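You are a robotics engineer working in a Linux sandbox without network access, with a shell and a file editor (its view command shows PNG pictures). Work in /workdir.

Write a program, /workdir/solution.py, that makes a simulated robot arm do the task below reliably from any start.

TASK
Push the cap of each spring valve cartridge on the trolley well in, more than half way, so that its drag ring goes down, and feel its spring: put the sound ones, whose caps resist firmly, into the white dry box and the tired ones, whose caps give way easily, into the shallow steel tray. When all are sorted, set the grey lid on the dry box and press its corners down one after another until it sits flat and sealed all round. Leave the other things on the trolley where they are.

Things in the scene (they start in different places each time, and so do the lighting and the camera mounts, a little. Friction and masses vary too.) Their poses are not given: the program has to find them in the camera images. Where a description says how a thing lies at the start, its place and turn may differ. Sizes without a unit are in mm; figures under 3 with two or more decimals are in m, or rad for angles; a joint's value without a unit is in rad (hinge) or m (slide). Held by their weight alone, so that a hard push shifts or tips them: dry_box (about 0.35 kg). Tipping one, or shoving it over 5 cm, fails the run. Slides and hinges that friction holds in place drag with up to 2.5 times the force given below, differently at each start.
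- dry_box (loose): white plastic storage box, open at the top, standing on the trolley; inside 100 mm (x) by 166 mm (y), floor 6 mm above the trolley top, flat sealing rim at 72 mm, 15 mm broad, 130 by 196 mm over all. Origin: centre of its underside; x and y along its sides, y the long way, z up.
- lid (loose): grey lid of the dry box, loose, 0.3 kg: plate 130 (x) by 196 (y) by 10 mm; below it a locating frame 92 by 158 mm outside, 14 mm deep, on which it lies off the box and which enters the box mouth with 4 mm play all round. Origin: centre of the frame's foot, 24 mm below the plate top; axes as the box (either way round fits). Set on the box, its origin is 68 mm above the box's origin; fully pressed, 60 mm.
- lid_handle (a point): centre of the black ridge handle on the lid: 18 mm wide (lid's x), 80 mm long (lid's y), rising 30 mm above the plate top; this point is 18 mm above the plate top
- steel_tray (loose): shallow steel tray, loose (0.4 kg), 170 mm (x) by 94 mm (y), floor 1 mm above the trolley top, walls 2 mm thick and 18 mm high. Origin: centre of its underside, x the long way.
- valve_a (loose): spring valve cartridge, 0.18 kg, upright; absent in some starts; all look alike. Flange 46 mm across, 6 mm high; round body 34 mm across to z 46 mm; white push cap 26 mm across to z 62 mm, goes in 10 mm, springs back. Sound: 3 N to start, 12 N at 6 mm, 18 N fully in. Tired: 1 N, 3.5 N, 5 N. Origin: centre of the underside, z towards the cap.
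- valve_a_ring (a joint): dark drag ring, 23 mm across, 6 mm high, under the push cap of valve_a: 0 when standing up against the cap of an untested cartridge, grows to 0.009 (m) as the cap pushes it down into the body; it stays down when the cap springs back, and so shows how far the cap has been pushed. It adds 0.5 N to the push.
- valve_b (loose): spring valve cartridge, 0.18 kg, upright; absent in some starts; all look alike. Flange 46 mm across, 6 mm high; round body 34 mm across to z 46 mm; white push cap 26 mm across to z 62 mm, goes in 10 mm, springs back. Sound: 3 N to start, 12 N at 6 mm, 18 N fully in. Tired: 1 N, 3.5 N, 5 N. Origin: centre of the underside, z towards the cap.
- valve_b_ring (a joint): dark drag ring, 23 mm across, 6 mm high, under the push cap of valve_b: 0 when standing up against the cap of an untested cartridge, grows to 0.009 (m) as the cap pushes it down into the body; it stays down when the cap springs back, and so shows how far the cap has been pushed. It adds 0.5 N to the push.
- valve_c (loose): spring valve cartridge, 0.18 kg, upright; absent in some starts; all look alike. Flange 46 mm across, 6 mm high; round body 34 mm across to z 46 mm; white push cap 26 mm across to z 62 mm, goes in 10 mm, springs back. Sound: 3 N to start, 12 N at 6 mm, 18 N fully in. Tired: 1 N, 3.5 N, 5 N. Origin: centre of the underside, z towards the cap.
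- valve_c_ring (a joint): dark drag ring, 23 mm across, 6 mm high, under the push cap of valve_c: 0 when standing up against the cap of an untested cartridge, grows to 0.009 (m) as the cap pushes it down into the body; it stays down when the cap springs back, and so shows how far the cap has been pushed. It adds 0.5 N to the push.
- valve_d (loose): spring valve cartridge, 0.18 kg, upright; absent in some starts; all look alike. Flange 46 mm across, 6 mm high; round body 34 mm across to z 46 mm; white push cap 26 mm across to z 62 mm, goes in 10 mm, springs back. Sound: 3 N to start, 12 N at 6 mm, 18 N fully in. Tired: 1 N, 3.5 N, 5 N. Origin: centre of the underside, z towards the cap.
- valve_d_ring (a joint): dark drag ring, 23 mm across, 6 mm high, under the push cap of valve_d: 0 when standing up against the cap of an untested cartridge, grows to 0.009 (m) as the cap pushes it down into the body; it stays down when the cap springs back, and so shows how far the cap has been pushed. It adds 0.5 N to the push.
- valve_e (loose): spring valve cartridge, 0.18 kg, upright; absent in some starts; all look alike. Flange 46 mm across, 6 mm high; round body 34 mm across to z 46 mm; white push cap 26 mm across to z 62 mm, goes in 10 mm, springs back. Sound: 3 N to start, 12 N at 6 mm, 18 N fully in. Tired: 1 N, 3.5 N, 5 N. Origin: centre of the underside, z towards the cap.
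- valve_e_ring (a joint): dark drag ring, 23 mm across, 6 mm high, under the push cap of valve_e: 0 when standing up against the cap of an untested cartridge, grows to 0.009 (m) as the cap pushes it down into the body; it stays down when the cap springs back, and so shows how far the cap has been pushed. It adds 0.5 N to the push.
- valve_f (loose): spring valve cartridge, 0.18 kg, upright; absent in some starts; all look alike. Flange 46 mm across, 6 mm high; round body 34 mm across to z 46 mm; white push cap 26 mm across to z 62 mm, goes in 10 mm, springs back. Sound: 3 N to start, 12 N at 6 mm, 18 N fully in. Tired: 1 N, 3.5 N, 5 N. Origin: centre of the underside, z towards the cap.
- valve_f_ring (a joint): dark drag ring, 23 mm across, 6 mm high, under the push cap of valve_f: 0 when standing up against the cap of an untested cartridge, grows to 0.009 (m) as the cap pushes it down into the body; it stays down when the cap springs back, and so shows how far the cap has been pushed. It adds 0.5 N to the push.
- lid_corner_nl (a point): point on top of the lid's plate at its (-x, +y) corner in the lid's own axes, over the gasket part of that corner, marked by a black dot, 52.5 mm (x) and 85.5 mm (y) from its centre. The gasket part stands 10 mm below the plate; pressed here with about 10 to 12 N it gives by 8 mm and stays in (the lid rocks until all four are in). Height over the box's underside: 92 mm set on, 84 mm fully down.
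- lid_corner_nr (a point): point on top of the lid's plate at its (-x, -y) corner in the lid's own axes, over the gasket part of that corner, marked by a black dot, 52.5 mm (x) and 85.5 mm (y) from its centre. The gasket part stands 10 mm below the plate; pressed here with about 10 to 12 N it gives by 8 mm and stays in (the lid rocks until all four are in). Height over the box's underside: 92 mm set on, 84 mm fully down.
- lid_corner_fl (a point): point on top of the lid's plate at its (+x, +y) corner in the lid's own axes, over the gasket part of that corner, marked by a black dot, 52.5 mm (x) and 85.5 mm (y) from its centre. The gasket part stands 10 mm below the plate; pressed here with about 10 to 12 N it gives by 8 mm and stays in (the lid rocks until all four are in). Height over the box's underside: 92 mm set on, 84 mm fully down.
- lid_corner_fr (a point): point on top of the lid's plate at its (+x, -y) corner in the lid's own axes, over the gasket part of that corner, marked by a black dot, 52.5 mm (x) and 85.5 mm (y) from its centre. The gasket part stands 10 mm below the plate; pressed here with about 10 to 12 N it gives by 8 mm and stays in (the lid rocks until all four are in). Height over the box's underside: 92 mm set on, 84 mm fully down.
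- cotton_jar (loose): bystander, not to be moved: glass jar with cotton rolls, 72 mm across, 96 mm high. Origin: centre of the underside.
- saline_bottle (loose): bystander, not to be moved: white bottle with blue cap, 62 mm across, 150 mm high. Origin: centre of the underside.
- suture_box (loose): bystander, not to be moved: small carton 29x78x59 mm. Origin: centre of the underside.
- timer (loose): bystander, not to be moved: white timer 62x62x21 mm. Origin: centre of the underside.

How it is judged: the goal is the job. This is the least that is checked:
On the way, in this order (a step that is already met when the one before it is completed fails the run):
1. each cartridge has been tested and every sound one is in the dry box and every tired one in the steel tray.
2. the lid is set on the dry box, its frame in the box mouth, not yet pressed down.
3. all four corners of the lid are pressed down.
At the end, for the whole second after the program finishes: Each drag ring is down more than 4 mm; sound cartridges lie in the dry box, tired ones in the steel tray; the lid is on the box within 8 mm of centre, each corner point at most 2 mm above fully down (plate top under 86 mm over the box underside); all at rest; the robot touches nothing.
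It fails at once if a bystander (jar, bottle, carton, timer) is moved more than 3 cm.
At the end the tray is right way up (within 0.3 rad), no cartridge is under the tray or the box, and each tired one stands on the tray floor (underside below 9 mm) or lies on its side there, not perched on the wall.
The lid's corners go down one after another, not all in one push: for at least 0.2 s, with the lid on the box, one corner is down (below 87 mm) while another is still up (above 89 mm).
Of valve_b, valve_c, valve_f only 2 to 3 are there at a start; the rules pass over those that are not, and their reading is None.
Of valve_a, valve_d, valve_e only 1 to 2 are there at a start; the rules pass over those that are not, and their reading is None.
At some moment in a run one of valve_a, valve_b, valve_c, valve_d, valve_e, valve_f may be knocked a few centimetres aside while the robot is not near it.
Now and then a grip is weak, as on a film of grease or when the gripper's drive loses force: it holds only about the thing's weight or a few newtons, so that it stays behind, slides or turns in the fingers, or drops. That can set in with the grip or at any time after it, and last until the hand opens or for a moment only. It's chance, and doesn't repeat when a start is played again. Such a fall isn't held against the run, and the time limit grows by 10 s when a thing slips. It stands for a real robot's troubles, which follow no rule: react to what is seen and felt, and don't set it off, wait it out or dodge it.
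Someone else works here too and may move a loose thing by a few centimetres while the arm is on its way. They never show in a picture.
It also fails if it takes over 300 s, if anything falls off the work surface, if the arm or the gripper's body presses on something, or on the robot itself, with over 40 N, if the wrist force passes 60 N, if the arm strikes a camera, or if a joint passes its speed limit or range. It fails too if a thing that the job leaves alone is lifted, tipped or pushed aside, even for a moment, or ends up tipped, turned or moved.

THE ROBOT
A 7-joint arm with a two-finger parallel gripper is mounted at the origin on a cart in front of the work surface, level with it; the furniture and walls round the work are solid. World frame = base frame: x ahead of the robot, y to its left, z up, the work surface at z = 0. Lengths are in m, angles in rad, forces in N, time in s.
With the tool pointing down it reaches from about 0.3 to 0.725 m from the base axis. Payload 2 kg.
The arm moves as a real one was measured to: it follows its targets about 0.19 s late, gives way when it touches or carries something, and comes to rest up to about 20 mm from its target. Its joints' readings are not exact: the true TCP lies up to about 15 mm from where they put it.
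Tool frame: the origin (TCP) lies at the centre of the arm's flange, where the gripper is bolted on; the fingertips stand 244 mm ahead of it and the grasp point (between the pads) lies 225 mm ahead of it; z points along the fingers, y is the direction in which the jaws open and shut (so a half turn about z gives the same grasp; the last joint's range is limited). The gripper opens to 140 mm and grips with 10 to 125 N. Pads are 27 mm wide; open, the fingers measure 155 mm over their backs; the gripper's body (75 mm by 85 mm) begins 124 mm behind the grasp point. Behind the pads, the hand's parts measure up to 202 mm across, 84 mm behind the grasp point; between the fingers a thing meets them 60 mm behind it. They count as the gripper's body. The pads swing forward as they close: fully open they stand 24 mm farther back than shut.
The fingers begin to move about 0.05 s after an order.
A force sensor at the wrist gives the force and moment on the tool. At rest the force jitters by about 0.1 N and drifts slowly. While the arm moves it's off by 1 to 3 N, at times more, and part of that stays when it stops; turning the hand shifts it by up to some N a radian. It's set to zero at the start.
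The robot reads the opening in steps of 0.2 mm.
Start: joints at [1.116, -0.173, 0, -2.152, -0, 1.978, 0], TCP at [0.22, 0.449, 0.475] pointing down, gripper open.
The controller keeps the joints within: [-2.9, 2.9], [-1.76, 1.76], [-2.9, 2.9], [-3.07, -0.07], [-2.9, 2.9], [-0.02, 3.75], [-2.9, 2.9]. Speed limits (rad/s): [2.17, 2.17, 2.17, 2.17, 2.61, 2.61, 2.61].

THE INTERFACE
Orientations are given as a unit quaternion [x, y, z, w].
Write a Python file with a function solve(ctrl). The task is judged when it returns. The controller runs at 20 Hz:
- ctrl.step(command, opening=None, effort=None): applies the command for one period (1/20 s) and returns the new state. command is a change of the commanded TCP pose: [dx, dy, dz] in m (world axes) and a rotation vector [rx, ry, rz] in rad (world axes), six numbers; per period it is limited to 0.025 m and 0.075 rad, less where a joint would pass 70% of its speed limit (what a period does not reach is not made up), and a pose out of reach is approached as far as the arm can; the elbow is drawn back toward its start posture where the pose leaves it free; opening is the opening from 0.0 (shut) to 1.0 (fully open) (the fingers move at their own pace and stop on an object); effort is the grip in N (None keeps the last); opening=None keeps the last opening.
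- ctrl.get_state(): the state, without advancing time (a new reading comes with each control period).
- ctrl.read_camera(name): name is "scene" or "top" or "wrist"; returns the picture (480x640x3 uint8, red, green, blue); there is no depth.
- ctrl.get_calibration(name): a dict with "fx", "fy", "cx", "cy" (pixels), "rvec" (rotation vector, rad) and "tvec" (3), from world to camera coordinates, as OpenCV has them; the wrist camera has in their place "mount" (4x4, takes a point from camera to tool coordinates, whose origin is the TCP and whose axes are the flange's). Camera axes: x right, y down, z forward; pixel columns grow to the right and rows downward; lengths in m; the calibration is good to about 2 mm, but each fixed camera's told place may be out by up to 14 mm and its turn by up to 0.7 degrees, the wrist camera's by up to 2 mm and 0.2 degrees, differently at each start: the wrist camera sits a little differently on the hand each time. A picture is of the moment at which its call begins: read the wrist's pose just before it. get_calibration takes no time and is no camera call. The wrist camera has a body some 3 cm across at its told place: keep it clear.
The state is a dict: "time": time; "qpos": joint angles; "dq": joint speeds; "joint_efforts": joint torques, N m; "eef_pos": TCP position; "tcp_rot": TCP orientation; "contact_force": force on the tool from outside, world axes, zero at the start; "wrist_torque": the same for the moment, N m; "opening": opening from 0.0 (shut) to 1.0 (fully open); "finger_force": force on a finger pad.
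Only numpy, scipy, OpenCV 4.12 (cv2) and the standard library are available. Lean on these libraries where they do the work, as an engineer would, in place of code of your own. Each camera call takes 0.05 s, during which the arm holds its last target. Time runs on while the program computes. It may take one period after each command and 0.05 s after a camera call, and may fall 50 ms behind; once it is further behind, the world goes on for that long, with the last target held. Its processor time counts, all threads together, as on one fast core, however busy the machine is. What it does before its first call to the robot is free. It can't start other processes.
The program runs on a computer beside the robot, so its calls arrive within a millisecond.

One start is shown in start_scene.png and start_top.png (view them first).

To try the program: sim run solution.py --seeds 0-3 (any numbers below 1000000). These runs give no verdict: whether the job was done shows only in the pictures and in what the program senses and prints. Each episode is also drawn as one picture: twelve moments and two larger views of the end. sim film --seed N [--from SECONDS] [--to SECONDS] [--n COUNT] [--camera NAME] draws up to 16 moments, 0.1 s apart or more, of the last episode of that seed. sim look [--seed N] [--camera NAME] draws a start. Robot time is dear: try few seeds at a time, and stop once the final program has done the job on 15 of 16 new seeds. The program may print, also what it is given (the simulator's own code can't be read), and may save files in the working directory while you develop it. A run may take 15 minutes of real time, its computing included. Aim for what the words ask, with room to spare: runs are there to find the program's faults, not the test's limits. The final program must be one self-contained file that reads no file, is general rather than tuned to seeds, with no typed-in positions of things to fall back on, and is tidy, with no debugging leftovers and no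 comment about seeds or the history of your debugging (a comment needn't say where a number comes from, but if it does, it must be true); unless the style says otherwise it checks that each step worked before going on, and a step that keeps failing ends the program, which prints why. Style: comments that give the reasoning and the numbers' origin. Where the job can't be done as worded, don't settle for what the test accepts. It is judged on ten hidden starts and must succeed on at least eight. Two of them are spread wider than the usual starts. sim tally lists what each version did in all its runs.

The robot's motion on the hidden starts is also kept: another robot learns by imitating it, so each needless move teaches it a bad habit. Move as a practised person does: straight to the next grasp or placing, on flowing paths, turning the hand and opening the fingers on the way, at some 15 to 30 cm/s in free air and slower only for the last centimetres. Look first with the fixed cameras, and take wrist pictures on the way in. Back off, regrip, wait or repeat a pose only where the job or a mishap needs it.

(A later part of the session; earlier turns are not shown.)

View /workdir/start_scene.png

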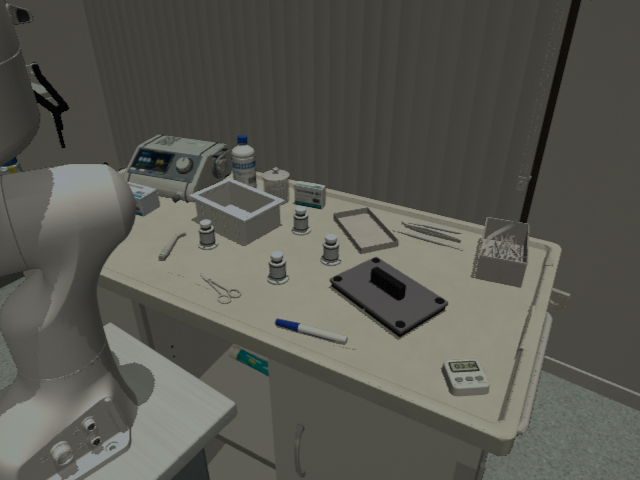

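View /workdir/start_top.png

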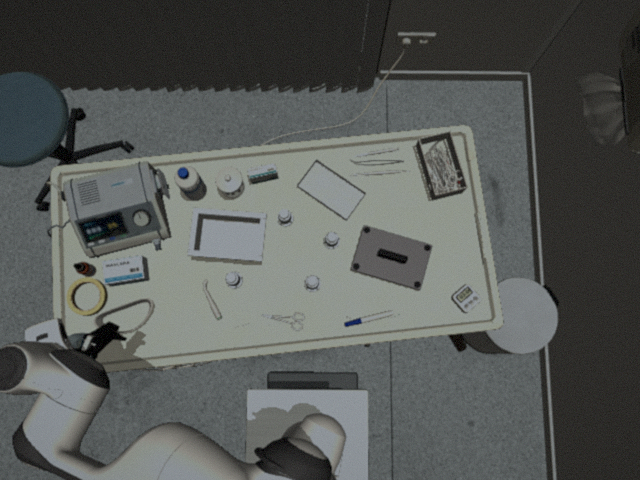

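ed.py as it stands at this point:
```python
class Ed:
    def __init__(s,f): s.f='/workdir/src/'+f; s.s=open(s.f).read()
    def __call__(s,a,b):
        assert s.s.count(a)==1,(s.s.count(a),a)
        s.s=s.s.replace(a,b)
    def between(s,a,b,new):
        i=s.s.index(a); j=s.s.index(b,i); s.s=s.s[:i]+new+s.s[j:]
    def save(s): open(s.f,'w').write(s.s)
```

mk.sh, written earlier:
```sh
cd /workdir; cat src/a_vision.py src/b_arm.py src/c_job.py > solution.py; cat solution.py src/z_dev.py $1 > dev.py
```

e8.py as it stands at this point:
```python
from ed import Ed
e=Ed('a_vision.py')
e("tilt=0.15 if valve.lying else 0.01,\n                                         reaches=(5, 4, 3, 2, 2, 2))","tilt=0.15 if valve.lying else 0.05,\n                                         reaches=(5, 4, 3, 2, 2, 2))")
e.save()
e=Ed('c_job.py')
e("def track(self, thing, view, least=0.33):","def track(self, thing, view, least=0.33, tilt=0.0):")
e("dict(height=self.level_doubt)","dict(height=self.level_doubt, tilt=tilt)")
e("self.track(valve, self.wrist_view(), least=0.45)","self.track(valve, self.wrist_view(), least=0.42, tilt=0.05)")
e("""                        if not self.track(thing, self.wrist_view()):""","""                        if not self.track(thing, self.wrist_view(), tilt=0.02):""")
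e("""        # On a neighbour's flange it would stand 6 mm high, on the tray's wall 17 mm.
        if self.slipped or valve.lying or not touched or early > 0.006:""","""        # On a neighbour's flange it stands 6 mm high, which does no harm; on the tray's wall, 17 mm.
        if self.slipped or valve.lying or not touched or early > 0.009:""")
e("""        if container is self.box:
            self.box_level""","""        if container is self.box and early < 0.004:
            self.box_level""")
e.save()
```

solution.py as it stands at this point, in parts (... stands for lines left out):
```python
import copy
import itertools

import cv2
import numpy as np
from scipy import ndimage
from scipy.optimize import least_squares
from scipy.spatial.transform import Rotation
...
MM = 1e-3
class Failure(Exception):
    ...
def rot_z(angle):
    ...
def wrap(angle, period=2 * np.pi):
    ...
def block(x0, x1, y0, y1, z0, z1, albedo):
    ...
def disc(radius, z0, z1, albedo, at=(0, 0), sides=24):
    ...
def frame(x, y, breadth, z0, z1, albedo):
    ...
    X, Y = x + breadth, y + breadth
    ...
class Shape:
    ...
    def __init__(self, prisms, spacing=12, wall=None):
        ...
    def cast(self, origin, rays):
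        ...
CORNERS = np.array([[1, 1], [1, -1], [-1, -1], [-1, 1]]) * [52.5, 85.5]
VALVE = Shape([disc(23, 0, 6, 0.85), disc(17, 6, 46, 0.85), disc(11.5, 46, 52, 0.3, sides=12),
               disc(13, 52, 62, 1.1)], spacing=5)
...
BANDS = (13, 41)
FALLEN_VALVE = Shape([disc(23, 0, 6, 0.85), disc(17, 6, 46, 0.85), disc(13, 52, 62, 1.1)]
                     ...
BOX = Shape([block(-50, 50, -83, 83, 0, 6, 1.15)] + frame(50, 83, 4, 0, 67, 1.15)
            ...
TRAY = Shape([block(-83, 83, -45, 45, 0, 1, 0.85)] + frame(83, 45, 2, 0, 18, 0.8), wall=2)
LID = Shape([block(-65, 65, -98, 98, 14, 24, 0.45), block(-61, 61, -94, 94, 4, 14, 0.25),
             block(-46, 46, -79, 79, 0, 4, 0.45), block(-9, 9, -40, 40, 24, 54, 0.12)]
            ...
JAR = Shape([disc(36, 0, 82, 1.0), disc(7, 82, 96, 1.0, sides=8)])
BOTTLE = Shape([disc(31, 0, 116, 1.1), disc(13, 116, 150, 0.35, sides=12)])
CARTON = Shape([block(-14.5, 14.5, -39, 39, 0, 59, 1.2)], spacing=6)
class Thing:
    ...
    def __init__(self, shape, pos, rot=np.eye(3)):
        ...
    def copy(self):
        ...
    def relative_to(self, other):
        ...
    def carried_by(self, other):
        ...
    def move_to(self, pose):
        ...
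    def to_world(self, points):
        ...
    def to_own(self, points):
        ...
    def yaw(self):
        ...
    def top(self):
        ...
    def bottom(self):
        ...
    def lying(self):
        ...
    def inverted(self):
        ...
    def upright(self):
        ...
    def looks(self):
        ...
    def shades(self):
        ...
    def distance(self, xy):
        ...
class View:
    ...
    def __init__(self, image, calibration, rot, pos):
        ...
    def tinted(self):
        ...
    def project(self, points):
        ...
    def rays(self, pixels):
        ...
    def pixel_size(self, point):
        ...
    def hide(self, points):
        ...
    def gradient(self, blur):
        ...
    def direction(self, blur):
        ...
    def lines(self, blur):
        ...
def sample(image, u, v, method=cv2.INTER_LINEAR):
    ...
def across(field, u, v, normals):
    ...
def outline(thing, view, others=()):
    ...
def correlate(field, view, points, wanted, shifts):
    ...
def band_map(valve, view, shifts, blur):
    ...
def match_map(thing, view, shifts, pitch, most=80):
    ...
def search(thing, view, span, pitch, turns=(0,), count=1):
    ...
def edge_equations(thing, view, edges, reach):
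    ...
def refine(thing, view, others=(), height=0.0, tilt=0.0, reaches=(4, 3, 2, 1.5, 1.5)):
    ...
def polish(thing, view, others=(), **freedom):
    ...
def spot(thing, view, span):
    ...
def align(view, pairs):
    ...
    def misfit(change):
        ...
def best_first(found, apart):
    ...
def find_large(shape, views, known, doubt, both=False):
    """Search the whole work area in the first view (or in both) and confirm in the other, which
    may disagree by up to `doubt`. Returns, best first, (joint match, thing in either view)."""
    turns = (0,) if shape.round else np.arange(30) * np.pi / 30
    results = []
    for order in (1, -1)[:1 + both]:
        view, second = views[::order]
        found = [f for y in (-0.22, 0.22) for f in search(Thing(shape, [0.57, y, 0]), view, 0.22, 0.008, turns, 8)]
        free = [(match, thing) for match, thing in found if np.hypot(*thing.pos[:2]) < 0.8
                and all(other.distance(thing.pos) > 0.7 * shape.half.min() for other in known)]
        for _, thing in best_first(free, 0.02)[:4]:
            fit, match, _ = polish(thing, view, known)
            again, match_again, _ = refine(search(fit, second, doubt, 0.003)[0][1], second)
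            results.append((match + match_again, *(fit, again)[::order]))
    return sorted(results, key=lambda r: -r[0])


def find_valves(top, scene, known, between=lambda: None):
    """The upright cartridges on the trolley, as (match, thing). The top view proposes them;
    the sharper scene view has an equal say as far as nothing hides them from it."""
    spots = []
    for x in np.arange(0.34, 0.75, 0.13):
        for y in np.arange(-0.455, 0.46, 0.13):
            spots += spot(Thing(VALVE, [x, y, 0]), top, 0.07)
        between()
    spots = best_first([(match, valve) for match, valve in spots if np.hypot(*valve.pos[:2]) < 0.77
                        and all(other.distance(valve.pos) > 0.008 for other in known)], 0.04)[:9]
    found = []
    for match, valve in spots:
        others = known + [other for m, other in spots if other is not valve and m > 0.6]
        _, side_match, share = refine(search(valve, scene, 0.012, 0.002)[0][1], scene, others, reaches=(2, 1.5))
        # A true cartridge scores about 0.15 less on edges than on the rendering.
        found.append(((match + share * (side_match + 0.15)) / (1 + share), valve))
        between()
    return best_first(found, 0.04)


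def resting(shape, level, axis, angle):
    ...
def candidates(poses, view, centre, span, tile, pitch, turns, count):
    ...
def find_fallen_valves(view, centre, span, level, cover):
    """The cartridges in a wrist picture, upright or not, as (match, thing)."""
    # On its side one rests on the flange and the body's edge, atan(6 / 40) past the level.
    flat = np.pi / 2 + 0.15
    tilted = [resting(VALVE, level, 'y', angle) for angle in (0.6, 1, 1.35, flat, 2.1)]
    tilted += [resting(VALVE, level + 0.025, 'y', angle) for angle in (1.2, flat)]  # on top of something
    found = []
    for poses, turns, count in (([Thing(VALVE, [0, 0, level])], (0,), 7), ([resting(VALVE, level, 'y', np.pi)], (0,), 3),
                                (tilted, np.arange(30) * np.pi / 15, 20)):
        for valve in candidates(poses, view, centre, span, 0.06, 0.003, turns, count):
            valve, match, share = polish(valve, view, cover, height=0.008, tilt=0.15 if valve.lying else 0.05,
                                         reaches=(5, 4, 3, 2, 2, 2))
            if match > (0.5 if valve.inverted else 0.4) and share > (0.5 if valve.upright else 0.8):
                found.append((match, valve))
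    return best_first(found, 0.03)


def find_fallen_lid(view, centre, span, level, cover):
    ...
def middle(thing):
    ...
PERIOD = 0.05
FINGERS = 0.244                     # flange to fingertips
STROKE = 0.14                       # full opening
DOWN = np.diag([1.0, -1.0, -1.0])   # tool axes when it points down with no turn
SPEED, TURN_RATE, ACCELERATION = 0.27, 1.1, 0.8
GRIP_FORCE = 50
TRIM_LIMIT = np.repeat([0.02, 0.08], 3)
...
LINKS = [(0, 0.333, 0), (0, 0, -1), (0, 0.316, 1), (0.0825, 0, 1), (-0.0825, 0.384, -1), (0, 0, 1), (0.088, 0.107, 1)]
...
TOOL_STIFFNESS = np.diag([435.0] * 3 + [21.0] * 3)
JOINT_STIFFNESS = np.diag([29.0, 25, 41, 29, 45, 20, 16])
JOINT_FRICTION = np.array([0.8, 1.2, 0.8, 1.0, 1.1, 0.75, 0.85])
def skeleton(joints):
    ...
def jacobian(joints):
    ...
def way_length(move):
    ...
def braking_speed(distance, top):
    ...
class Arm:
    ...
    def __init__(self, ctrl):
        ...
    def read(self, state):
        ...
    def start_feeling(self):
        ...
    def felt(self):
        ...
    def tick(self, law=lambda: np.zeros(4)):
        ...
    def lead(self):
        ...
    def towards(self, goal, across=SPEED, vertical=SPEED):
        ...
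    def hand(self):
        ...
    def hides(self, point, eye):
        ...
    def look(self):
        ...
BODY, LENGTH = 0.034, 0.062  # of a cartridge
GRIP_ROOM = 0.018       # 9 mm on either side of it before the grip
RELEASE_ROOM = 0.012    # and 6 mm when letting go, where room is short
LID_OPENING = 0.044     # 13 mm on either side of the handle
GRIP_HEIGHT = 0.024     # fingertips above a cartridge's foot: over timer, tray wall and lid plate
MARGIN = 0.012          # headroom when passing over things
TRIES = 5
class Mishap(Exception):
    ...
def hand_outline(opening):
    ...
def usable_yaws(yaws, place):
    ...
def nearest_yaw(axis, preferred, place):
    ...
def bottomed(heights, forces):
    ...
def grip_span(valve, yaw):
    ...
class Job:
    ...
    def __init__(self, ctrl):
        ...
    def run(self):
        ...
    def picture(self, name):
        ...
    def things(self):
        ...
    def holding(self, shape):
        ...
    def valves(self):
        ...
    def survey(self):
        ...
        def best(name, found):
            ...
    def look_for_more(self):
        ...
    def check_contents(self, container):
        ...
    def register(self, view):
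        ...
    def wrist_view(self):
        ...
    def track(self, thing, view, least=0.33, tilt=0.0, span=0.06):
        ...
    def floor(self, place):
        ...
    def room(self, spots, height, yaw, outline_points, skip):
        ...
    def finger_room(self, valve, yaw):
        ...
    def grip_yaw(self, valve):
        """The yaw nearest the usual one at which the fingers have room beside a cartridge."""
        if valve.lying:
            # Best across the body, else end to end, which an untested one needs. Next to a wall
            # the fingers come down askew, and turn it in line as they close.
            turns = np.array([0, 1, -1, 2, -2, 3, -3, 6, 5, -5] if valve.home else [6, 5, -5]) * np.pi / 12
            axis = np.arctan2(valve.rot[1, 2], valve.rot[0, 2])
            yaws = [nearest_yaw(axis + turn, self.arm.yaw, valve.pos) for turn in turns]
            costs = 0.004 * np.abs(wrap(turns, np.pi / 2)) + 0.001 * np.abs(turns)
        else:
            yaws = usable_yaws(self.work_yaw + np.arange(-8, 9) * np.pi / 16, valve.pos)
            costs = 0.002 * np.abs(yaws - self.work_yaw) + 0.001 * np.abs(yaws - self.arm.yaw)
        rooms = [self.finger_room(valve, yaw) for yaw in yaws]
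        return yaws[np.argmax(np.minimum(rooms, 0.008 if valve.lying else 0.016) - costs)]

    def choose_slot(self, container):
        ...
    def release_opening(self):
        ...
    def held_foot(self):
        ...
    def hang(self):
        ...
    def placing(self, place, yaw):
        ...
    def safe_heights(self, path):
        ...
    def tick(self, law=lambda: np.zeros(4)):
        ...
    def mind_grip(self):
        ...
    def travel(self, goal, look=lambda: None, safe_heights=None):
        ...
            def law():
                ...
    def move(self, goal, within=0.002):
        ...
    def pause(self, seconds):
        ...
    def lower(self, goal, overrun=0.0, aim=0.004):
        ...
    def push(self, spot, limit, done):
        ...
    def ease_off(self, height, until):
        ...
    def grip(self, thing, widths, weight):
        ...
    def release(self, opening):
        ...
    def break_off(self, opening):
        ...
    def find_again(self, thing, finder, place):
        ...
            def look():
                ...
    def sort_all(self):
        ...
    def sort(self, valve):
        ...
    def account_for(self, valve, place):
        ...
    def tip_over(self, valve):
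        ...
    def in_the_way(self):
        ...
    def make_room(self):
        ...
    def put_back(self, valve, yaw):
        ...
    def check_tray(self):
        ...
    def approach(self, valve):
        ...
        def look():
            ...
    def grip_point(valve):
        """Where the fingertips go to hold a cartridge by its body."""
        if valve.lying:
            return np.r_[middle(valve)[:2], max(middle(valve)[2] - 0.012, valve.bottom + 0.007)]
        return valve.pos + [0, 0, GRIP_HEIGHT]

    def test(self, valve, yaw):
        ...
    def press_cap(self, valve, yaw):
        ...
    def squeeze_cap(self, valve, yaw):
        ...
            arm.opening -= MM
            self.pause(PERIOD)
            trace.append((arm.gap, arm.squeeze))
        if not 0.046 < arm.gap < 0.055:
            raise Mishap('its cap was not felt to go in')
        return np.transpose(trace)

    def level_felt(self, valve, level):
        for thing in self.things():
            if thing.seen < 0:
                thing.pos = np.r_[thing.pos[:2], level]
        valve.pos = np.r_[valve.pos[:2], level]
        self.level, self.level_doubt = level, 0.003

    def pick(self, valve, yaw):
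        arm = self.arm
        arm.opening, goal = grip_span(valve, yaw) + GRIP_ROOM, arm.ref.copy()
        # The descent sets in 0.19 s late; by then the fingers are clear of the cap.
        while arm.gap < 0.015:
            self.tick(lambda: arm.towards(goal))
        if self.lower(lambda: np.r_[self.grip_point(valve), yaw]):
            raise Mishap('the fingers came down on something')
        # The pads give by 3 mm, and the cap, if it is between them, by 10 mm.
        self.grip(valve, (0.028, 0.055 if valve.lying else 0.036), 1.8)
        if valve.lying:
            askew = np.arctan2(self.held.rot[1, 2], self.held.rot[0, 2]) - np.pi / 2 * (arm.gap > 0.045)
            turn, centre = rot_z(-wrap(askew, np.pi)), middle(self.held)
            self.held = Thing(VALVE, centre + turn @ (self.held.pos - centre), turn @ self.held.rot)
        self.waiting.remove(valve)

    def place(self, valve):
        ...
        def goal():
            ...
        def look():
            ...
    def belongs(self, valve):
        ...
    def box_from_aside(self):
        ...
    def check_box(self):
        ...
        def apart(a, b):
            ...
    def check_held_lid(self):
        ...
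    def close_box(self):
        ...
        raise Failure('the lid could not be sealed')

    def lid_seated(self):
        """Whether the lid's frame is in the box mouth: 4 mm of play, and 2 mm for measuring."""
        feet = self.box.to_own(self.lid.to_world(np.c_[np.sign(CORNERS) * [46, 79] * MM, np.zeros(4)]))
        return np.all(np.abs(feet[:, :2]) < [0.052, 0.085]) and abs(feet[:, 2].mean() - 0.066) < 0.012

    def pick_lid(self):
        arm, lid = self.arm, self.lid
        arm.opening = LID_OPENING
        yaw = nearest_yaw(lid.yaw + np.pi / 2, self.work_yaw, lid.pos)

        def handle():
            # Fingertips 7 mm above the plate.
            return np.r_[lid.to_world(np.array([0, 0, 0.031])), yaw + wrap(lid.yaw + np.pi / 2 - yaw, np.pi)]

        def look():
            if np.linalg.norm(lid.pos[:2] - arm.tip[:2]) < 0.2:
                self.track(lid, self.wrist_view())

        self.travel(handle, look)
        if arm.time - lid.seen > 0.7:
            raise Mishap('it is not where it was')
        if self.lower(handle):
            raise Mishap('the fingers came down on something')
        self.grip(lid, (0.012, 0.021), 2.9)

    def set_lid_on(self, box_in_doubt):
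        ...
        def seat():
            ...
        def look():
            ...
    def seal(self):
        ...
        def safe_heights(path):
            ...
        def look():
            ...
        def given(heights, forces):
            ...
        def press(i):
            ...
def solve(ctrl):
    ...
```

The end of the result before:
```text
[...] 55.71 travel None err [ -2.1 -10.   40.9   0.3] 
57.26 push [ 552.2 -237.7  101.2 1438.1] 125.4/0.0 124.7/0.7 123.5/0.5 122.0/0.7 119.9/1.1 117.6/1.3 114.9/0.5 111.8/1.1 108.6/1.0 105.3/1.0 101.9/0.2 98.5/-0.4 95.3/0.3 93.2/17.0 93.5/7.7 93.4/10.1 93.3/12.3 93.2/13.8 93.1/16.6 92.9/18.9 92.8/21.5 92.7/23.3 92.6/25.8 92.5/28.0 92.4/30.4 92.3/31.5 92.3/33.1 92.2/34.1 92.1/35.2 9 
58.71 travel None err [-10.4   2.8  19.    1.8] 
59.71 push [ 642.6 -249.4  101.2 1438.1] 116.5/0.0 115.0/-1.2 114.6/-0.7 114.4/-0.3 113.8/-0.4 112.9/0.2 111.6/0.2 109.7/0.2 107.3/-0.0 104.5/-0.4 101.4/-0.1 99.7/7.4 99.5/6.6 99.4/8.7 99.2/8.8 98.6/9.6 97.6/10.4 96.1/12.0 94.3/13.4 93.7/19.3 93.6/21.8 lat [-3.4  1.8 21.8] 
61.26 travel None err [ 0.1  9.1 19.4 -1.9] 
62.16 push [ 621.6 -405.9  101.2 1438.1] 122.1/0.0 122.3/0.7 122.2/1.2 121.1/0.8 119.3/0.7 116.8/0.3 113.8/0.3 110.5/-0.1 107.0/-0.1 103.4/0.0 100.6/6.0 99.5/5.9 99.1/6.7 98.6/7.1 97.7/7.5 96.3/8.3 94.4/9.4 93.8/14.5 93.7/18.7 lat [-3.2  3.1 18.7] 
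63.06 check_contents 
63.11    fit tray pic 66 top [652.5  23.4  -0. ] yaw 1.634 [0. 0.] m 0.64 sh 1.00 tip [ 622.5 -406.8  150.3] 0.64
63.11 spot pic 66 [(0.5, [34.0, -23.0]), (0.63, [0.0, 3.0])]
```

```bash
cd /workdir; cp solution.py old_sol.py; cat > e11.py <<'E'
from ed import Ed
e=Ed('a_vision.py')
e("import copy\n",'''"""Tests and sorts the valve cartridges, then seals the dry box.

The fixed cameras find everything once. From then on the wrist camera corrects each target on
the way in, and the force sensor ends each descent. A cartridge's cap is pushed to its hard stop
with shut fingers, and the force half way in tells sound from tired. After a slip or a drop the
thing is looked for and taken up again; a step that keeps failing ends the program.
"""
import copy
''')
e("found = [f for y in (-0.22, 0.22) for f in search(Thing(shape, [0.57, y, 0]), view, 0.22, 0.008, turns, 8)]",
  "found = [f for y in (-0.24, 0.24) for f in search(Thing(shape, [0.54, y, 0]), view, 0.24, 0.008, turns, 8)]")
e("def find_valves(top, scene, known, between=lambda: None):","def find_valves(top, scene, known):")
e("top, 0.07)\n        between()\n","top, 0.07)\n")
e("valve))\n        between()\n","valve))\n")
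e("""    for poses, turns, count in (([Thing(VALVE, [0, 0, level])], (0,), 7), ([resting(VALVE, level, 'y', np.pi)], (0,), 3),
                                (tilted, np.arange(30) * np.pi / 15, 20)):""","""    standing, inverted = ([resting(VALVE, level, 'y', angle)] for angle in (0, np.pi))
    for poses, turns, count in ((standing, (0,), 7), (inverted, (0,), 3), (tilted, np.arange(30) * np.pi / 15, 20)):""")
e.save()
E
python3 e11.py; sh mk.sh; cat > t11.py <<'E'
import pickle,numpy as np,importlib,sys
print(pickle.load(open('data/s0.pkl','rb')).keys() if isinstance(pickle.load(open('data/s0.pkl','rb')),dict) else 0)
E
python3 t11.py; sed -n 1,12p t3.py; awk 'length>120{print FILENAME":"FNR": "length}' solution.py; python3 -m pyflakes solution.py 2>&1 | head
```

```text
dict_keys(['state', 'top', 'cal_top', 'scene', 'cal_scene', 'wrist', 'cal_wrist', 'top2'])
exec(open('dv.py').read())
N=[3,4,5,4,3,3,5,5,5,5,3,4,4,5,4,4,5,3,4,5,4,4,5,4]
ims=[]
for s in range(24):
    d=pickle.load(open(f'data/s{s}.pkl','rb'));t0=time.time()
    top=fixed(d['top'],d['cal_top']);sc=fixed(d['scene'],d['cal_scene'])
    m1,lid,lid2=find_large(LID,(top,sc),[],.06)
    m2,box2,box=find_large(BOX,(sc,top),[lid2],.06)
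    align(sc,[(lid,lid2),(box,box2)]);tt=(top.tinted(),sc.tinted())
    m3,tray,tr2=find_large(TRAY,tt,[lid,box],.012,True);t1=time.time()
    kn=[lid,box,tray];ms=[]
    v=find_valves(top,sc,kn);t2=time.time();kn+=[a[1] for a in v if a[0]>.55]
solution.py:1267: 122
solution.py:1279: 121
```

```bash
cd /workdir; cat > t11.py <<'E'
import pickle,numpy as np,time,solution,old_sol
N=[3,4,5,4,3,3,5,5,5,5,3,4,4,5,4,4,5,3,4,5,4,4,5,4]
class C:
    def __init__(s,d): s.d=d
    def get_state(s): return s.d['state']
    def get_calibration(s,n): return s.d['cal_'+n]
    def read_camera(s,n): return s.d[n]
for s in range(24):
    d=pickle.load(open(f'data/s{s}.pkl','rb'));a=solution.Job(C(d));b=old_sol.Job(C(d))
    print(s,len(a.waiting)==N[s],[round(1e3*np.linalg.norm(getattr(a,k).pos-getattr(b,k).pos)) for k in('box','tray','lid')],[(getattr(a,k).pos[:2]*1e3).round().astype(int).tolist() for k in('box','tray','lid')],len(a.bystanders),len(b.bystanders),[round(m,2) for _,m in a.from_top.values()])
E
python3 t11.py; sed -n '/^# -* the job/,$p' solution.py | sed -n '60,135p;330,620p'
```

```text
0 True [0, 0, 0] [[489, 247], [598, 62], [521, -236]] 5 5 [0.45, 0.62]
1 True [0, 0, 0] [[611, -220], [687, 27], [513, 177]] 5 5 [0.58, 0.66]
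2 True [0, 0, 0] [[530, 236], [624, -56], [567, -314]] 7 7 [0.48, 0.61]
3 True [0, 6, 0] [[584, 26], [575, -284], [528, 255]] 3 3 [0.59, 0.29]
4 True [0, 0, 0] [[452, -162], [472, 218], [628, 35]] 7 7 [0.6, 0.26]
5 True [0, 0, 0] [[626, -17], [568, -268], [536, 207]] 6 7 [0.75, 0.58]
6 True [0, 0, 0] [[572, -351], [541, 274], [623, 21]] 5 6 [0.45, 0.73]
7 True [0, 0, 0] [[648, -43], [548, 193], [552, -303]] 6 6 [0.78, 0.45]
8 True [0, 0, 0] [[561, -264], [649, -14], [512, 277]] 7 6 [0.45, 0.53]
9 True [0, 0, 0] [[594, -335], [690, -47], [565, 226]] 4 3 [0.45, 0.63]
10 True [0, 0, 0] [[582, -304], [638, 32], [530, 256]] 6 6 [0.55, 0.66]
11 True [0, 1, 0] [[534, -323], [679, 37], [503, 269]] 6 6 [0.44, 0.76]
12 True [0, 0, 0] [[604, -18], [473, 274], [521, -216]] 4 4 [0.71, 0.35]
13 True [0, 0, 0] [[577, -339], [688, -66], [548, 233]] 5 5 [0.49, 0.53]
14 True [0, 0, 0] [[545, 193], [636, -72], [532, -258]] 6 6 [0.53, 0.7]
15 True [0, 0, 0] [[648, 14], [440, 204], [515, -333]] 7 7 [0.76, 0.36]
16 True [0, 0, 0] [[517, -326], [675, -25], [498, 220]] 6 6 [0.44, 0.36]
17 True [0, 2, 0] [[574, 60], [467, 220], [547, -256]] 4 5 [0.54, 0.37]
18 True [0, 0, 0] [[649, -30], [485, 144], [545, -263]] 8 7 [0.83, 0.46]
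19 True [0, 1, 0] [[647, -51], [527, 284], [587, -290]] 3 3 [0.66, 0.42]
20 True [0, 0, 0] [[530, -330], [563, 241], [662, -5]] 6 6 [0.47, 0.54]
21 True [0, 0, 0] [[531, 254], [645, -6], [547, -233]] 5 5 [0.49, 0.49]
22 True [0, 0, 0] [[518, -274], [566, 217], [636, -30]] 6 6 [0.44, 0.45]
23 True [0, 2, 1] [[580, -16], [556, -324], [516, 253]] 6 7 [0.6, 0.59]
            self.cameras[name] = (told, rot, -rot @ told['tvec'])
        self.level, self.level_doubt = 0.0, 0.010  # height of the trolley top, until it has been felt
        self.box_level = None  # and under the box, as felt through a cartridge
        self.registered = False
        self.held = None       # what is in the hand, relative to it
        self.held_width, self.slipped = 0.0, False
        self.survey()

    def run(self):
        self.sort_all()
        self.look_for_more()
        self.check_tray()
        self.close_box()
        self.check_tray()

    # ---- looking

    def picture(self, name):
        return View(self.ctrl.read_camera(name), *self.cameras[name])

    def things(self):
        return [self.box, self.tray, self.lid] + self.bystanders + self.valves()

    def holding(self, shape):
        return self.held is not None and self.held.shape is shape

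    def valves(self):
        return self.waiting + self.box.contents + self.tray.contents

    def survey(self):
        """Find everything with the fixed cameras."""
        top, scene = self.picture('top'), self.picture('scene')

        def best(name, found):
            if not found or found[0][0] < 0.7:
                raise Failure(f'the {name} is not to be seen')
            return found[0][1:]

        # The two told calibrations may disagree by 6 cm; lid and box tie them together.
        self.lid, lid_aside = best('lid', find_large(LID, (top, scene), [], 0.06))
        box_aside, self.box = best('box', find_large(BOX, (scene, top), [lid_aside], 0.06))
        pairs = [(self.lid, lid_aside), (self.box, box_aside)]
        align(scene, pairs)
        self.cameras['scene'] = (self.cameras['scene'][0], scene.rot, scene.pos)
        self.box_aside, self.box_match, _ = polish(self.box, scene)
        tinted = top.tinted(), scene.tinted()
        self.tray, _ = best('tray', find_large(TRAY, tinted, [self.lid, self.box], 0.012, both=True))
        # Kept as the top camera saw them, and how well, to compare its later pictures with.
        self.from_top = {thing: refine(thing, view)[:2] for thing, view in ((self.box, top), (self.tray, tinted[0]))}
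        known = [self.lid, self.box, self.tray]
        found = find_valves(top, scene, known)
        if len(found) < 3:
            raise Failure('fewer than three cartridges are to be seen')
        # There are three at least, and under one light they all match about equally well.
        self.least_match = max(0.48, 0.78 * found[2][0])
        self.waiting = [valve for match, valve in found[:5] if match > self.least_match]
        # Whatever looks like a bystander is given room; a false one costs nothing.
        self.bystanders = [thing for shape, views in ((BOTTLE, tinted), (JAR, (top, scene)), (CARTON, (top, scene)))
                           for match, thing, _ in find_large(shape, views, known + self.waiting, 0.009)
                           if match > 0.9]
        # With its x along the box the hand has room in there, so it keeps to that yaw where it can.
        self.work_yaw = nearest_yaw(self.box.yaw + np.pi / 2, self.arm.yaw, self.box.pos)

    def look_for_more(self):
        """Before the box is shut, check with the fixed cameras that no cartridge was missed."""
        found = find_valves(self.picture('top'), self.picture('scene'), [self.box, self.tray, self.lid])
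        self.waiting = [valve for match, valve in found if match > max(self.least_match, 0.56)]
        for valve in self.waiting:
            valve.pos[2] = self.level
        self.sort_all()

    def check_contents(self, container):
        """A cartridge may be knocked after it was put down. If the arm leaves the top camera a
        view of the container, update where they stand. Returns those that are in doubt."""
        upright = [valve for valve in container.contents if not valve.lying]
        if not upright:
    def tick(self, law=lambda: np.zeros(4)):
        self.arm.tick(law)
        if self.arm.time > 295:
            raise Failure('the time is up')
        if self.held:
            self.mind_grip()

    def mind_grip(self):
        """Notice a failing grip by the fingers' gap and force."""
        arm = self.arm
        if arm.gap < 0.011:
            raise Mishap('it slipped from the fingers')
        if arm.squeeze < 0.7 * GRIP_FORCE and not self.slipped:
            print(f'{arm.time:.1f} s: the grip is weak; gripping harder')
            arm.effort, self.slipped = 2 * GRIP_FORCE, True
        if self.holding(VALVE) and not self.held.lying and arm.gap < self.held_width - 0.005:
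            # The body has slid out and the fingers have caught the cap, 46 to 62 mm up.
            print(f'{arm.time:.1f} s: the cartridge now hangs by its cap')
            self.held.pos[2], self.held_width, self.slipped = FINGERS + 0.056, arm.gap, True

    def travel(self, goal, look=lambda: None, safe_heights=None):
        """Go in one arc over whatever is in the way to above `goal()`, which `look` may
        correct meanwhile. Returns lined up and still moving, so that a descent can flow on."""
        arm, safe_heights = self.arm, safe_heights or self.safe_heights
        start_height, since_look, patience = arm.ref[2], 2, 20
        arch = min(0.02, 0.06 * way_length(goal() - arm.ref))
        while True:
            target = goal()
            way = np.linalg.norm(target[:2] - arm.ref[:2])
            shares = np.linspace(0, 1, int(way / 0.008) + 2)
            heights = safe_heights(arm.ref[:2] + shares[:, None] * (target - arm.ref)[:2])
            clear = max(heights.max(), target[2])
            # Sideways only as far as the present height is safe (give or take half the margin).
            blocked = heights > arm.ref[2] + MARGIN / 2
            free = way * shares[max(blocked.argmax() - 1, 0)] if blocked.any() else 1.0

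            def law():
                rise = min(max(arch, start_height - clear), 0.35 * way_length(target - arm.ref))
                return arm.towards(np.r_[target[:2], clear + rise, target[3]], braking_speed(free, SPEED))

            if way_length(target - arm.ref) < 0.003 and arm.ref[2] > clear - MARGIN / 2:
                patience -= 1
                if arm.stray < 0.004 or patience == 0:
                    if since_look >= 2:
                        look()
                    return
            self.tick(law)
            since_look += 1
            if since_look >= 5:
                since_look = 0
                look()

    def move(self, goal, within=0.002):
        while np.abs(goal - self.arm.ref)[:3].max() > within:
            self.tick(lambda: self.arm.towards(goal))

    def pause(self, seconds):
        goal = self.arm.ref.copy()
        for _ in range(round(seconds / PERIOD)):
            self.tick(lambda: self.arm.towards(goal))

    def lower(self, goal, overrun=0.0, aim=0.004):
        """Go down to `goal()`, or if contact is expected, creep up to `overrun` further. The last
        12 mm wait until the hand is within `aim` of its line. Returns whether the hand met
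        something; it then stays there without pressing."""
        arm = self.arm
        rest, arrived, patience = np.median(arm.forces, 0)[2], 0, 25
        while arrived < 4:
            target = goal()
            above = arm.ref[2] - target[2]
            creeping = overrun and arm.tip[2] - target[2] < 0.012
            # Braking and the sensor's error while moving read up to 4 N, hence two thresholds.
            if arm.force[2] - rest > (3.5 if creeping else 7):
                arm.ref, arm.velocity = np.r_[arm.ref[:2], arm.tip[2], arm.ref[3]], np.zeros(4)
                arm.refs = [arm.ref] * len(arm.refs)
                return True
            speed = max(0.04, braking_speed(max(above, 0), 0.18)) if overrun else 0.18
            depth = overrun
            if overrun and 0.008 < above < 0.016 and patience and np.linalg.norm(arm.tip[:2] - target[:2]) > aim:
                depth, patience = -0.010, patience - 1
            self.tick(lambda: arm.towards(target - [0, 0, depth, 0], vertical=speed))
            arrived += above + overrun < 0.004
        return False

    def push(self, spot, limit, done):
        """Press straight down on a spot with shut fingers until `done(heights, forces)` or the
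        force limit, and ease off again. Returns the fingertip heights and the forces."""
        arm = self.arm
        arm.opening = 0
        arm.start_feeling()
        trace = np.array([[arm.tip[2], 0]])
        while trace[-1, 1] < limit and not done(*trace.T) and arm.tip[2] > spot[2] - 0.025 - self.level_doubt:
            # The arm is a spring of about 0.5 N/mm, so 80 mm/s builds up 40 N/s. It lags
            # 0.19 s, so the last newtons before the limit are taken more slowly.
            above = arm.ref[2] - spot[2] - self.level_doubt
            speed = max(0.06, braking_speed(max(above, 0), 0.18))
            if trace[-1, 1] > 2.5:
                speed = np.clip(0.006 * (limit - trace[-1, 1]), 0.04, 0.085)
            if arm.gap > 0.03 and above < 0.002:
                speed = 0  # the fingers must be shut before they arrive
            self.tick(lambda: arm.towards(np.r_[spot[:2], -1, spot[3]], vertical=speed))
            trace = np.vstack([trace, [arm.tip[2], arm.felt[2]]])
        arm.velocity = np.zeros(4)
        return trace.T

    def ease_off(self, height, until):
        """Take the force off by making for a height; go on once the fingertips are at `until`."""
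        arm = self.arm
        goal = np.r_[arm.ref[:2], height, arm.ref[3]]
        for _ in range(30):
            self.tick(lambda: arm.towards(goal))
            if arm.felt[2] < 3:
                arm.rest_force = None
            if arm.tip[2] > until and arm.ref[2] > until:
                break
        arm.rest_force = None

    def grip(self, thing, widths, weight):
        """Close the fingers on a thing, and check by their gap that they have it."""
        arm = self.arm
        arm.opening, arm.effort, gaps = 0, GRIP_FORCE, [1, arm.gap]
        goal = arm.ref.copy()
        while len(gaps) < 5 or abs(gaps[-1] - gaps[-2]) > 0.5 * MM:
            self.tick(lambda: arm.towards(goal))
            gaps.append(arm.gap)
        if not widths[0] < arm.gap < widths[1]:
            raise Mishap(f'the fingers closed to {arm.gap / MM:.0f} mm')
        self.held, self.held_width, arm.load = thing.relative_to(arm.hand()), arm.gap, weight
        self.slipped = False

    def release(self, opening):
        self.arm.opening, self.arm.effort, self.arm.load, self.held = opening, GRIP_FORCE, 0.0, None
        goal = self.arm.ref.copy()
        for _ in range(12):
            self.tick(lambda: self.arm.towards(goal))
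            if self.arm.gap > opening - 0.006:
                break

    def break_off(self, opening):
        """After a mishap: stop where the hand is, and let go. Returns where the mishap was."""
        arm = self.arm
        place = arm.tip
        arm.ref, arm.velocity = np.r_[arm.tip[:2], max(arm.tip[2], arm.ref[2]), arm.ref[3]], np.zeros(4)
        self.release(max(opening, arm.opening))
        return place

    def find_again(self, thing, finder, place):
        """Look for a lost thing with the wrist camera: from just above a place, then from higher
        up, then over the rest of the work. Returns whether it is found."""
        arm = self.arm
        others = [t for t in [self.box] + self.valves() if t is not thing]
        # Open fingers hide the sides of the picture and shut ones its middle, so they take turns.
        stands = [(place, 0.15, 0.12, 0.11), (place, 0.24, 0.24, 0)]
        if thing.seen > 0:
            stands += [(t.pos, 0.24, 0.24, 0.11) for t in (thing, self.box, self.tray, self.lid)]
        for place, height, span, opening in stands:
            def look():
                if arm.tip[2] > self.level + 0.1:
                    arm.opening = opening

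            self.travel(lambda: np.r_[place[:2], self.level + height, arm.ref[3]], look)
            arm.opening = opening
            self.pause(0.4)
            for _, found in finder(self.wrist_view(), arm.tip, span, self.level + 0.002, others[:1]):
                if all(np.linalg.norm(middle(found) - middle(t)) > 0.03 for t in others if t.shape is thing.shape):
                    thing.move_to(found)
                    # It may still be rocking or rolling; and a second picture confirms it.
                    for _ in range(30):
                        before, thing.evidence = thing.pos, 0.0
                        self.pause(0.1)
                        if not self.track(thing, self.wrist_view(), tilt=0.02):
                            break
                        if np.linalg.norm(thing.pos[:2] - before[:2]) < 0.002:
                            return True
        return False

    # ---- cartridges

    def sort_all(self):
        while self.waiting:
            self.sort(min(self.waiting, key=lambda valve: np.linalg.norm(valve.pos - self.arm.tip)))

    def sort(self, valve):
        """Test a cartridge and put it where it belongs, putting mishaps right on the way."""
        for _ in range(TRIES):
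            try:
                yaw = self.approach(valve)
                if not valve.home:
                    self.test(valve, yaw)
                    self.check_contents(valve.home)
                if valve.home is self.box and self.box.distance(valve.pos) > 0 and self.in_the_way():
                    self.make_room()
                    continue
                self.pick(valve, yaw)
                if self.place(valve):
                    return
                self.put_back(valve, yaw)
                continue
            except Mishap as mishap:
                print(f'{self.arm.time:.1f} s: cartridge: {mishap}')
            if self.account_for(valve, self.break_off(BODY + RELEASE_ROOM)):
                return
        raise Failure('a cartridge could not be sorted')

    def account_for(self, valve, place):
        """Find a cartridge that went astray near a place. Returns whether there is no more to
        be done with it."""
        arm = self.arm
        valve.evidence, before, found = 0.0, valve.pos, False
        if np.linalg.norm((valve.pos - place)[:2]) < 0.06:
            # Most often it simply stands where it was last known to be.
            self.travel(lambda: np.r_[before[:2], self.level + 0.09, arm.ref[3]])
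            found = self.track(valve, self.wrist_view(), least=0.42, tilt=0.05)
        found = found or self.find_again(valve, find_fallen_valves, place)
        if found and valve.inverted:
            self.tip_over(valve)
            found = self.find_again(valve, find_fallen_valves, arm.tip) and not valve.inverted
        for group in (self.waiting, self.box.contents, self.tray.contents):
            if valve in group:
                group.remove(valve)
        if not found:
            if valve.seen > 0:
                raise Failure('a cartridge is lost')
            print('what the fixed cameras took for a cartridge is not there')
            return True
        if np.linalg.norm((valve.pos - before)[:2]) > 0.03 and any(
                other.home is not valve.home and np.linalg.norm(other.pos - valve.pos) < 0.07 for other in self.valves()):
            valve.home = None  # it may have changed places with its neighbour: test it again
        done = valve.home is not None and self.belongs(valve)
        print(f'{arm.time:.1f} s: found it {"lying" if valve.lying else "upright"}' + ', in its place' * int(done))
        (valve.home.contents if done else self.waiting).append(valve)
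        return done

    def tip_over(self, valve):
        """A cartridge has landed on its cap: nudge its flange towards the most free room."""
        arm = self.arm
        ways = [rot_z(angle)[:, 0] for angle in np.arange(12) * np.pi / 6]
        way = max(ways, key=lambda way: min(abs(thing.distance(valve.pos + reach * way))
                                            for thing in self.things() if thing is not valve for reach in (-0.04, 0.06)))
        yaw = nearest_yaw(np.arctan2(way[1], way[0]), arm.ref[3], valve.pos)
        start = np.r_[valve.pos - 0.045 * way - [0, 0, 0.012], yaw]
        arm.opening = 0
        self.travel(lambda: start)
        self.lower(lambda: start)
        # It falls once its weight is past the cap's edge, 13 mm out: 22 mm at the flange.
        end = start + np.r_[0.038 * way, 0]
        while np.linalg.norm(end - arm.ref) > 0.002:
            self.tick(lambda: arm.towards(end, across=0.05))
        self.pause(0.3)

    def in_the_way(self):
        """If a knock has left no room in the box for a third cartridge, the one that is to blame."""
        box = self.box
        if len(box.contents) != 2:
            return None
        first, second = sorted((box.to_own(valve.to_world(VALVE.corners))[:, 1] for valve in box.contents), key=min)
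        ends = first.min() + 0.083, 0.083 - second.max()
        if max(*ends, second.min() - first.max()) > 0.048 or max(ends) < 0.013:
            return None
        return min(box.contents, key=lambda valve: abs(box.to_own(middle(valve))[1]))

    def make_room(self):
        """Move the cartridge that is in the way back to its end of the box."""
        print(f'{self.arm.time:.1f} s: making room in the box')
        valve = self.in_the_way()
        self.box.contents.remove(valve)
        self.waiting.append(valve)
        self.sort(valve)

    def put_back(self, valve, yaw):
        goal = np.r_[self.grip_point(valve), yaw]
        self.travel(lambda: goal)
        self.lower(lambda: goal, overrun=0.014)
        self.release(self.release_opening())
        self.waiting.append(valve)

    def check_tray(self):
        """A knock can throw a cartridge against the tray's low wall, or over it."""
        for valve in self.check_contents(self.tray):
            print(f'{self.arm.time:.1f} s: a cartridge does not show in the tray; looking closer')
            self.arm.opening = BODY + GRIP_ROOM
            self.account_for(valve, valve.pos)
            self.sort_all()

    def approach(self, valve):
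        """Come over a cartridge, seeing it between the fingers. Returns the hand's yaw."""
        arm = self.arm
        yaw = self.grip_yaw(valve)
        arm.opening = grip_span(valve, yaw) + GRIP_ROOM

        def look():
```

```bash
cd /workdir; cat > e12.py <<'E'
from ed import Ed
e=Ed('c_job.py')
e("force limit, and ease off again. Returns","force limit. Returns")
e("a false one costs nothing.","a false one only costs some headroom.")
e("""        if np.linalg.norm((valve.pos - before)[:2]) > 0.03 and any(
                other.home is not valve.home and np.linalg.norm(other.pos - valve.pos) < 0.07 for other in self.valves()):
""","""        neighbours = [other for other in self.valves() if np.linalg.norm(other.pos - valve.pos) < 0.07]
        if np.linalg.norm((valve.pos - before)[:2]) > 0.03 and any(n.home is not valve.home for n in neighbours):
""")
e("""        way = max(ways, key=lambda way: min(abs(thing.distance(valve.pos + reach * way))
                                            for thing in self.things() if thing is not valve for reach in (-0.04, 0.06)))
""","""        others = [thing for thing in self.things() if thing is not valve]
        way = max(ways, key=lambda way: min(abs(thing.distance(valve.pos + reach * way))
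                                            for thing in others for reach in (-0.04, 0.06)))
""")
e("# It falls once its weight is past the cap's edge, 13 mm out: 22 mm at the flange.","# This shifts the flange by 30 mm, which takes its weight well past the cap's edge, 13 mm out.")
e("""    def put_back(self, valve, yaw):
""",'''    def put_back(self, valve, yaw):
        """Set the held cartridge down where it was taken from, to free the hand."""
''')
e("""    def level_felt(self, valve, level):
""",'''    def level_felt(self, valve, level):
        """Take the trolley's height from a felt cap stop; touch tells it better than any camera."""
''')
e("""    def pick(self, valve, yaw):
""",'''    def pick(self, valve, yaw):
        """From just above a cartridge, open the fingers, go down and take it by its body."""
''')
e("""    def pick_lid(self):
""",'''    def pick_lid(self):
        """Take the lid by the middle of its handle, where it hangs level."""
''')
e("""        if valve.lying:
            askew =""","""        if valve.lying:  # the fingers have turned it in line with them
            askew =""")
e.save()
E
python3 e12.py; sh mk.sh; awk 'length>120{print FILENAME":"FNR": "length}' solution.py; python3 - <<'E'
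import ast,re
s=open('/workdir/solution.py').read();t=ast.parse(s)
names={n.name for n in ast.walk(t) if isinstance(n,(ast.FunctionDef,ast.ClassDef))}|{n.id for n in ast.walk(t) if isinstance(n,ast.Name)}|{n.attr for n in ast.walk(t) if isinstance(n,ast.Attribute) and isinstance(n.ctx,ast.Store)}
print([n for n in names if len(re.findall(r'\b'+n+r'\b',s))<2 and n not in dir(__builtins__)])
E
grep -n -i 'seed\|debug\|todo' solution.py; sim run solution.py --seeds 100-103
```

```text
[]
seed 100: ran (54.73 s, 0.97 s of it while the program computed)
  peaks (forces smoothed over 0.04 s; joint_speed as a share of its limit): {'wrist_N': 30.07, 'joint_speed': 0.42}; upsets: ['valve_f knocked at 17.1 s']
  printed:
    4.5 s: 11.8 N half way in: sound
    11.9 s: 11.4 N half way in: sound
    19.3 s: 3.4 N half way in: tired
    25.9 s: 3.4 N half way in: tired
    33.2 s: 10.9 N half way in: sound
    52.8 s: sealed; the corners stopped within 1.2 mm of one height
seed 101: ran (46.27 s, 1.37 s of it while the program computed)
  peaks (forces smoothed over 0.04 s; joint_speed as a share of its limit): {'wrist_N': 30.15, 'joint_speed': 0.39}; upsets: ['valve_c knocked at 32.5 s']
  printed:
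    4.3 s: 3.7 N half way in: tired
    10.7 s: 12.2 N half way in: sound
    17.9 s: 11.9 N half way in: sound
    27.0 s: the grip is weak; gripping harder
    27.2 s: lid: it slipped from the fingers
    44.3 s: sealed; the corners stopped within 1.9 mm of one height
seed 102: ran (48.42 s, 0.82 s of it while the program computed)
  peaks (forces smoothed over 0.04 s; joint_speed as a share of its limit): {'wrist_N': 29.42, 'joint_speed': 0.37}; upsets: ['valve_b was moved 26 mm at 2.3 s', 'valve_e knocked at 12.8 s']
  printed:
    4.5 s: 11.7 N half way in: sound
    11.1 s: 11.2 N half way in: sound
    18.9 s: 12.3 N half way in: sound
    26.8 s: 4.0 N half way in: tired
    46.5 s: sealed; the corners stopped within 2.8 mm of one height
seed 103: ran (46.87 s, 0.87 s of it while the program computed)
  peaks (forces smoothed over 0.04 s; joint_speed as a share of its limit): {'wrist_N': 28.75, 'joint_speed': 0.61}; upsets: ['valve_b was moved 18 mm at 2.4 s', 'valve_d knocked at 25.0 s']
  printed:
    4.2 s: 4.3 N half way in: tired
    10.3 s: 11.3 N half way in: sound
    18.1 s: 11.4 N half way in: sound
    25.5 s: 11.7 N half way in: sound
    29.5 s: a sorted cartridge has been knocked aside
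    44.9 s: sealed; the corners stopped within 2.2 mm of one height
seed 100 drawn, picture: /workdir/pics/film_61_100.png
seed 101 drawn, picture: /workdir/pics/film_61_101.png
seed 102 drawn, picture: /workdir/pics/film_61_102.png
seed 103 drawn, picture: /workdir/pics/film_61_103.png
4 run
```

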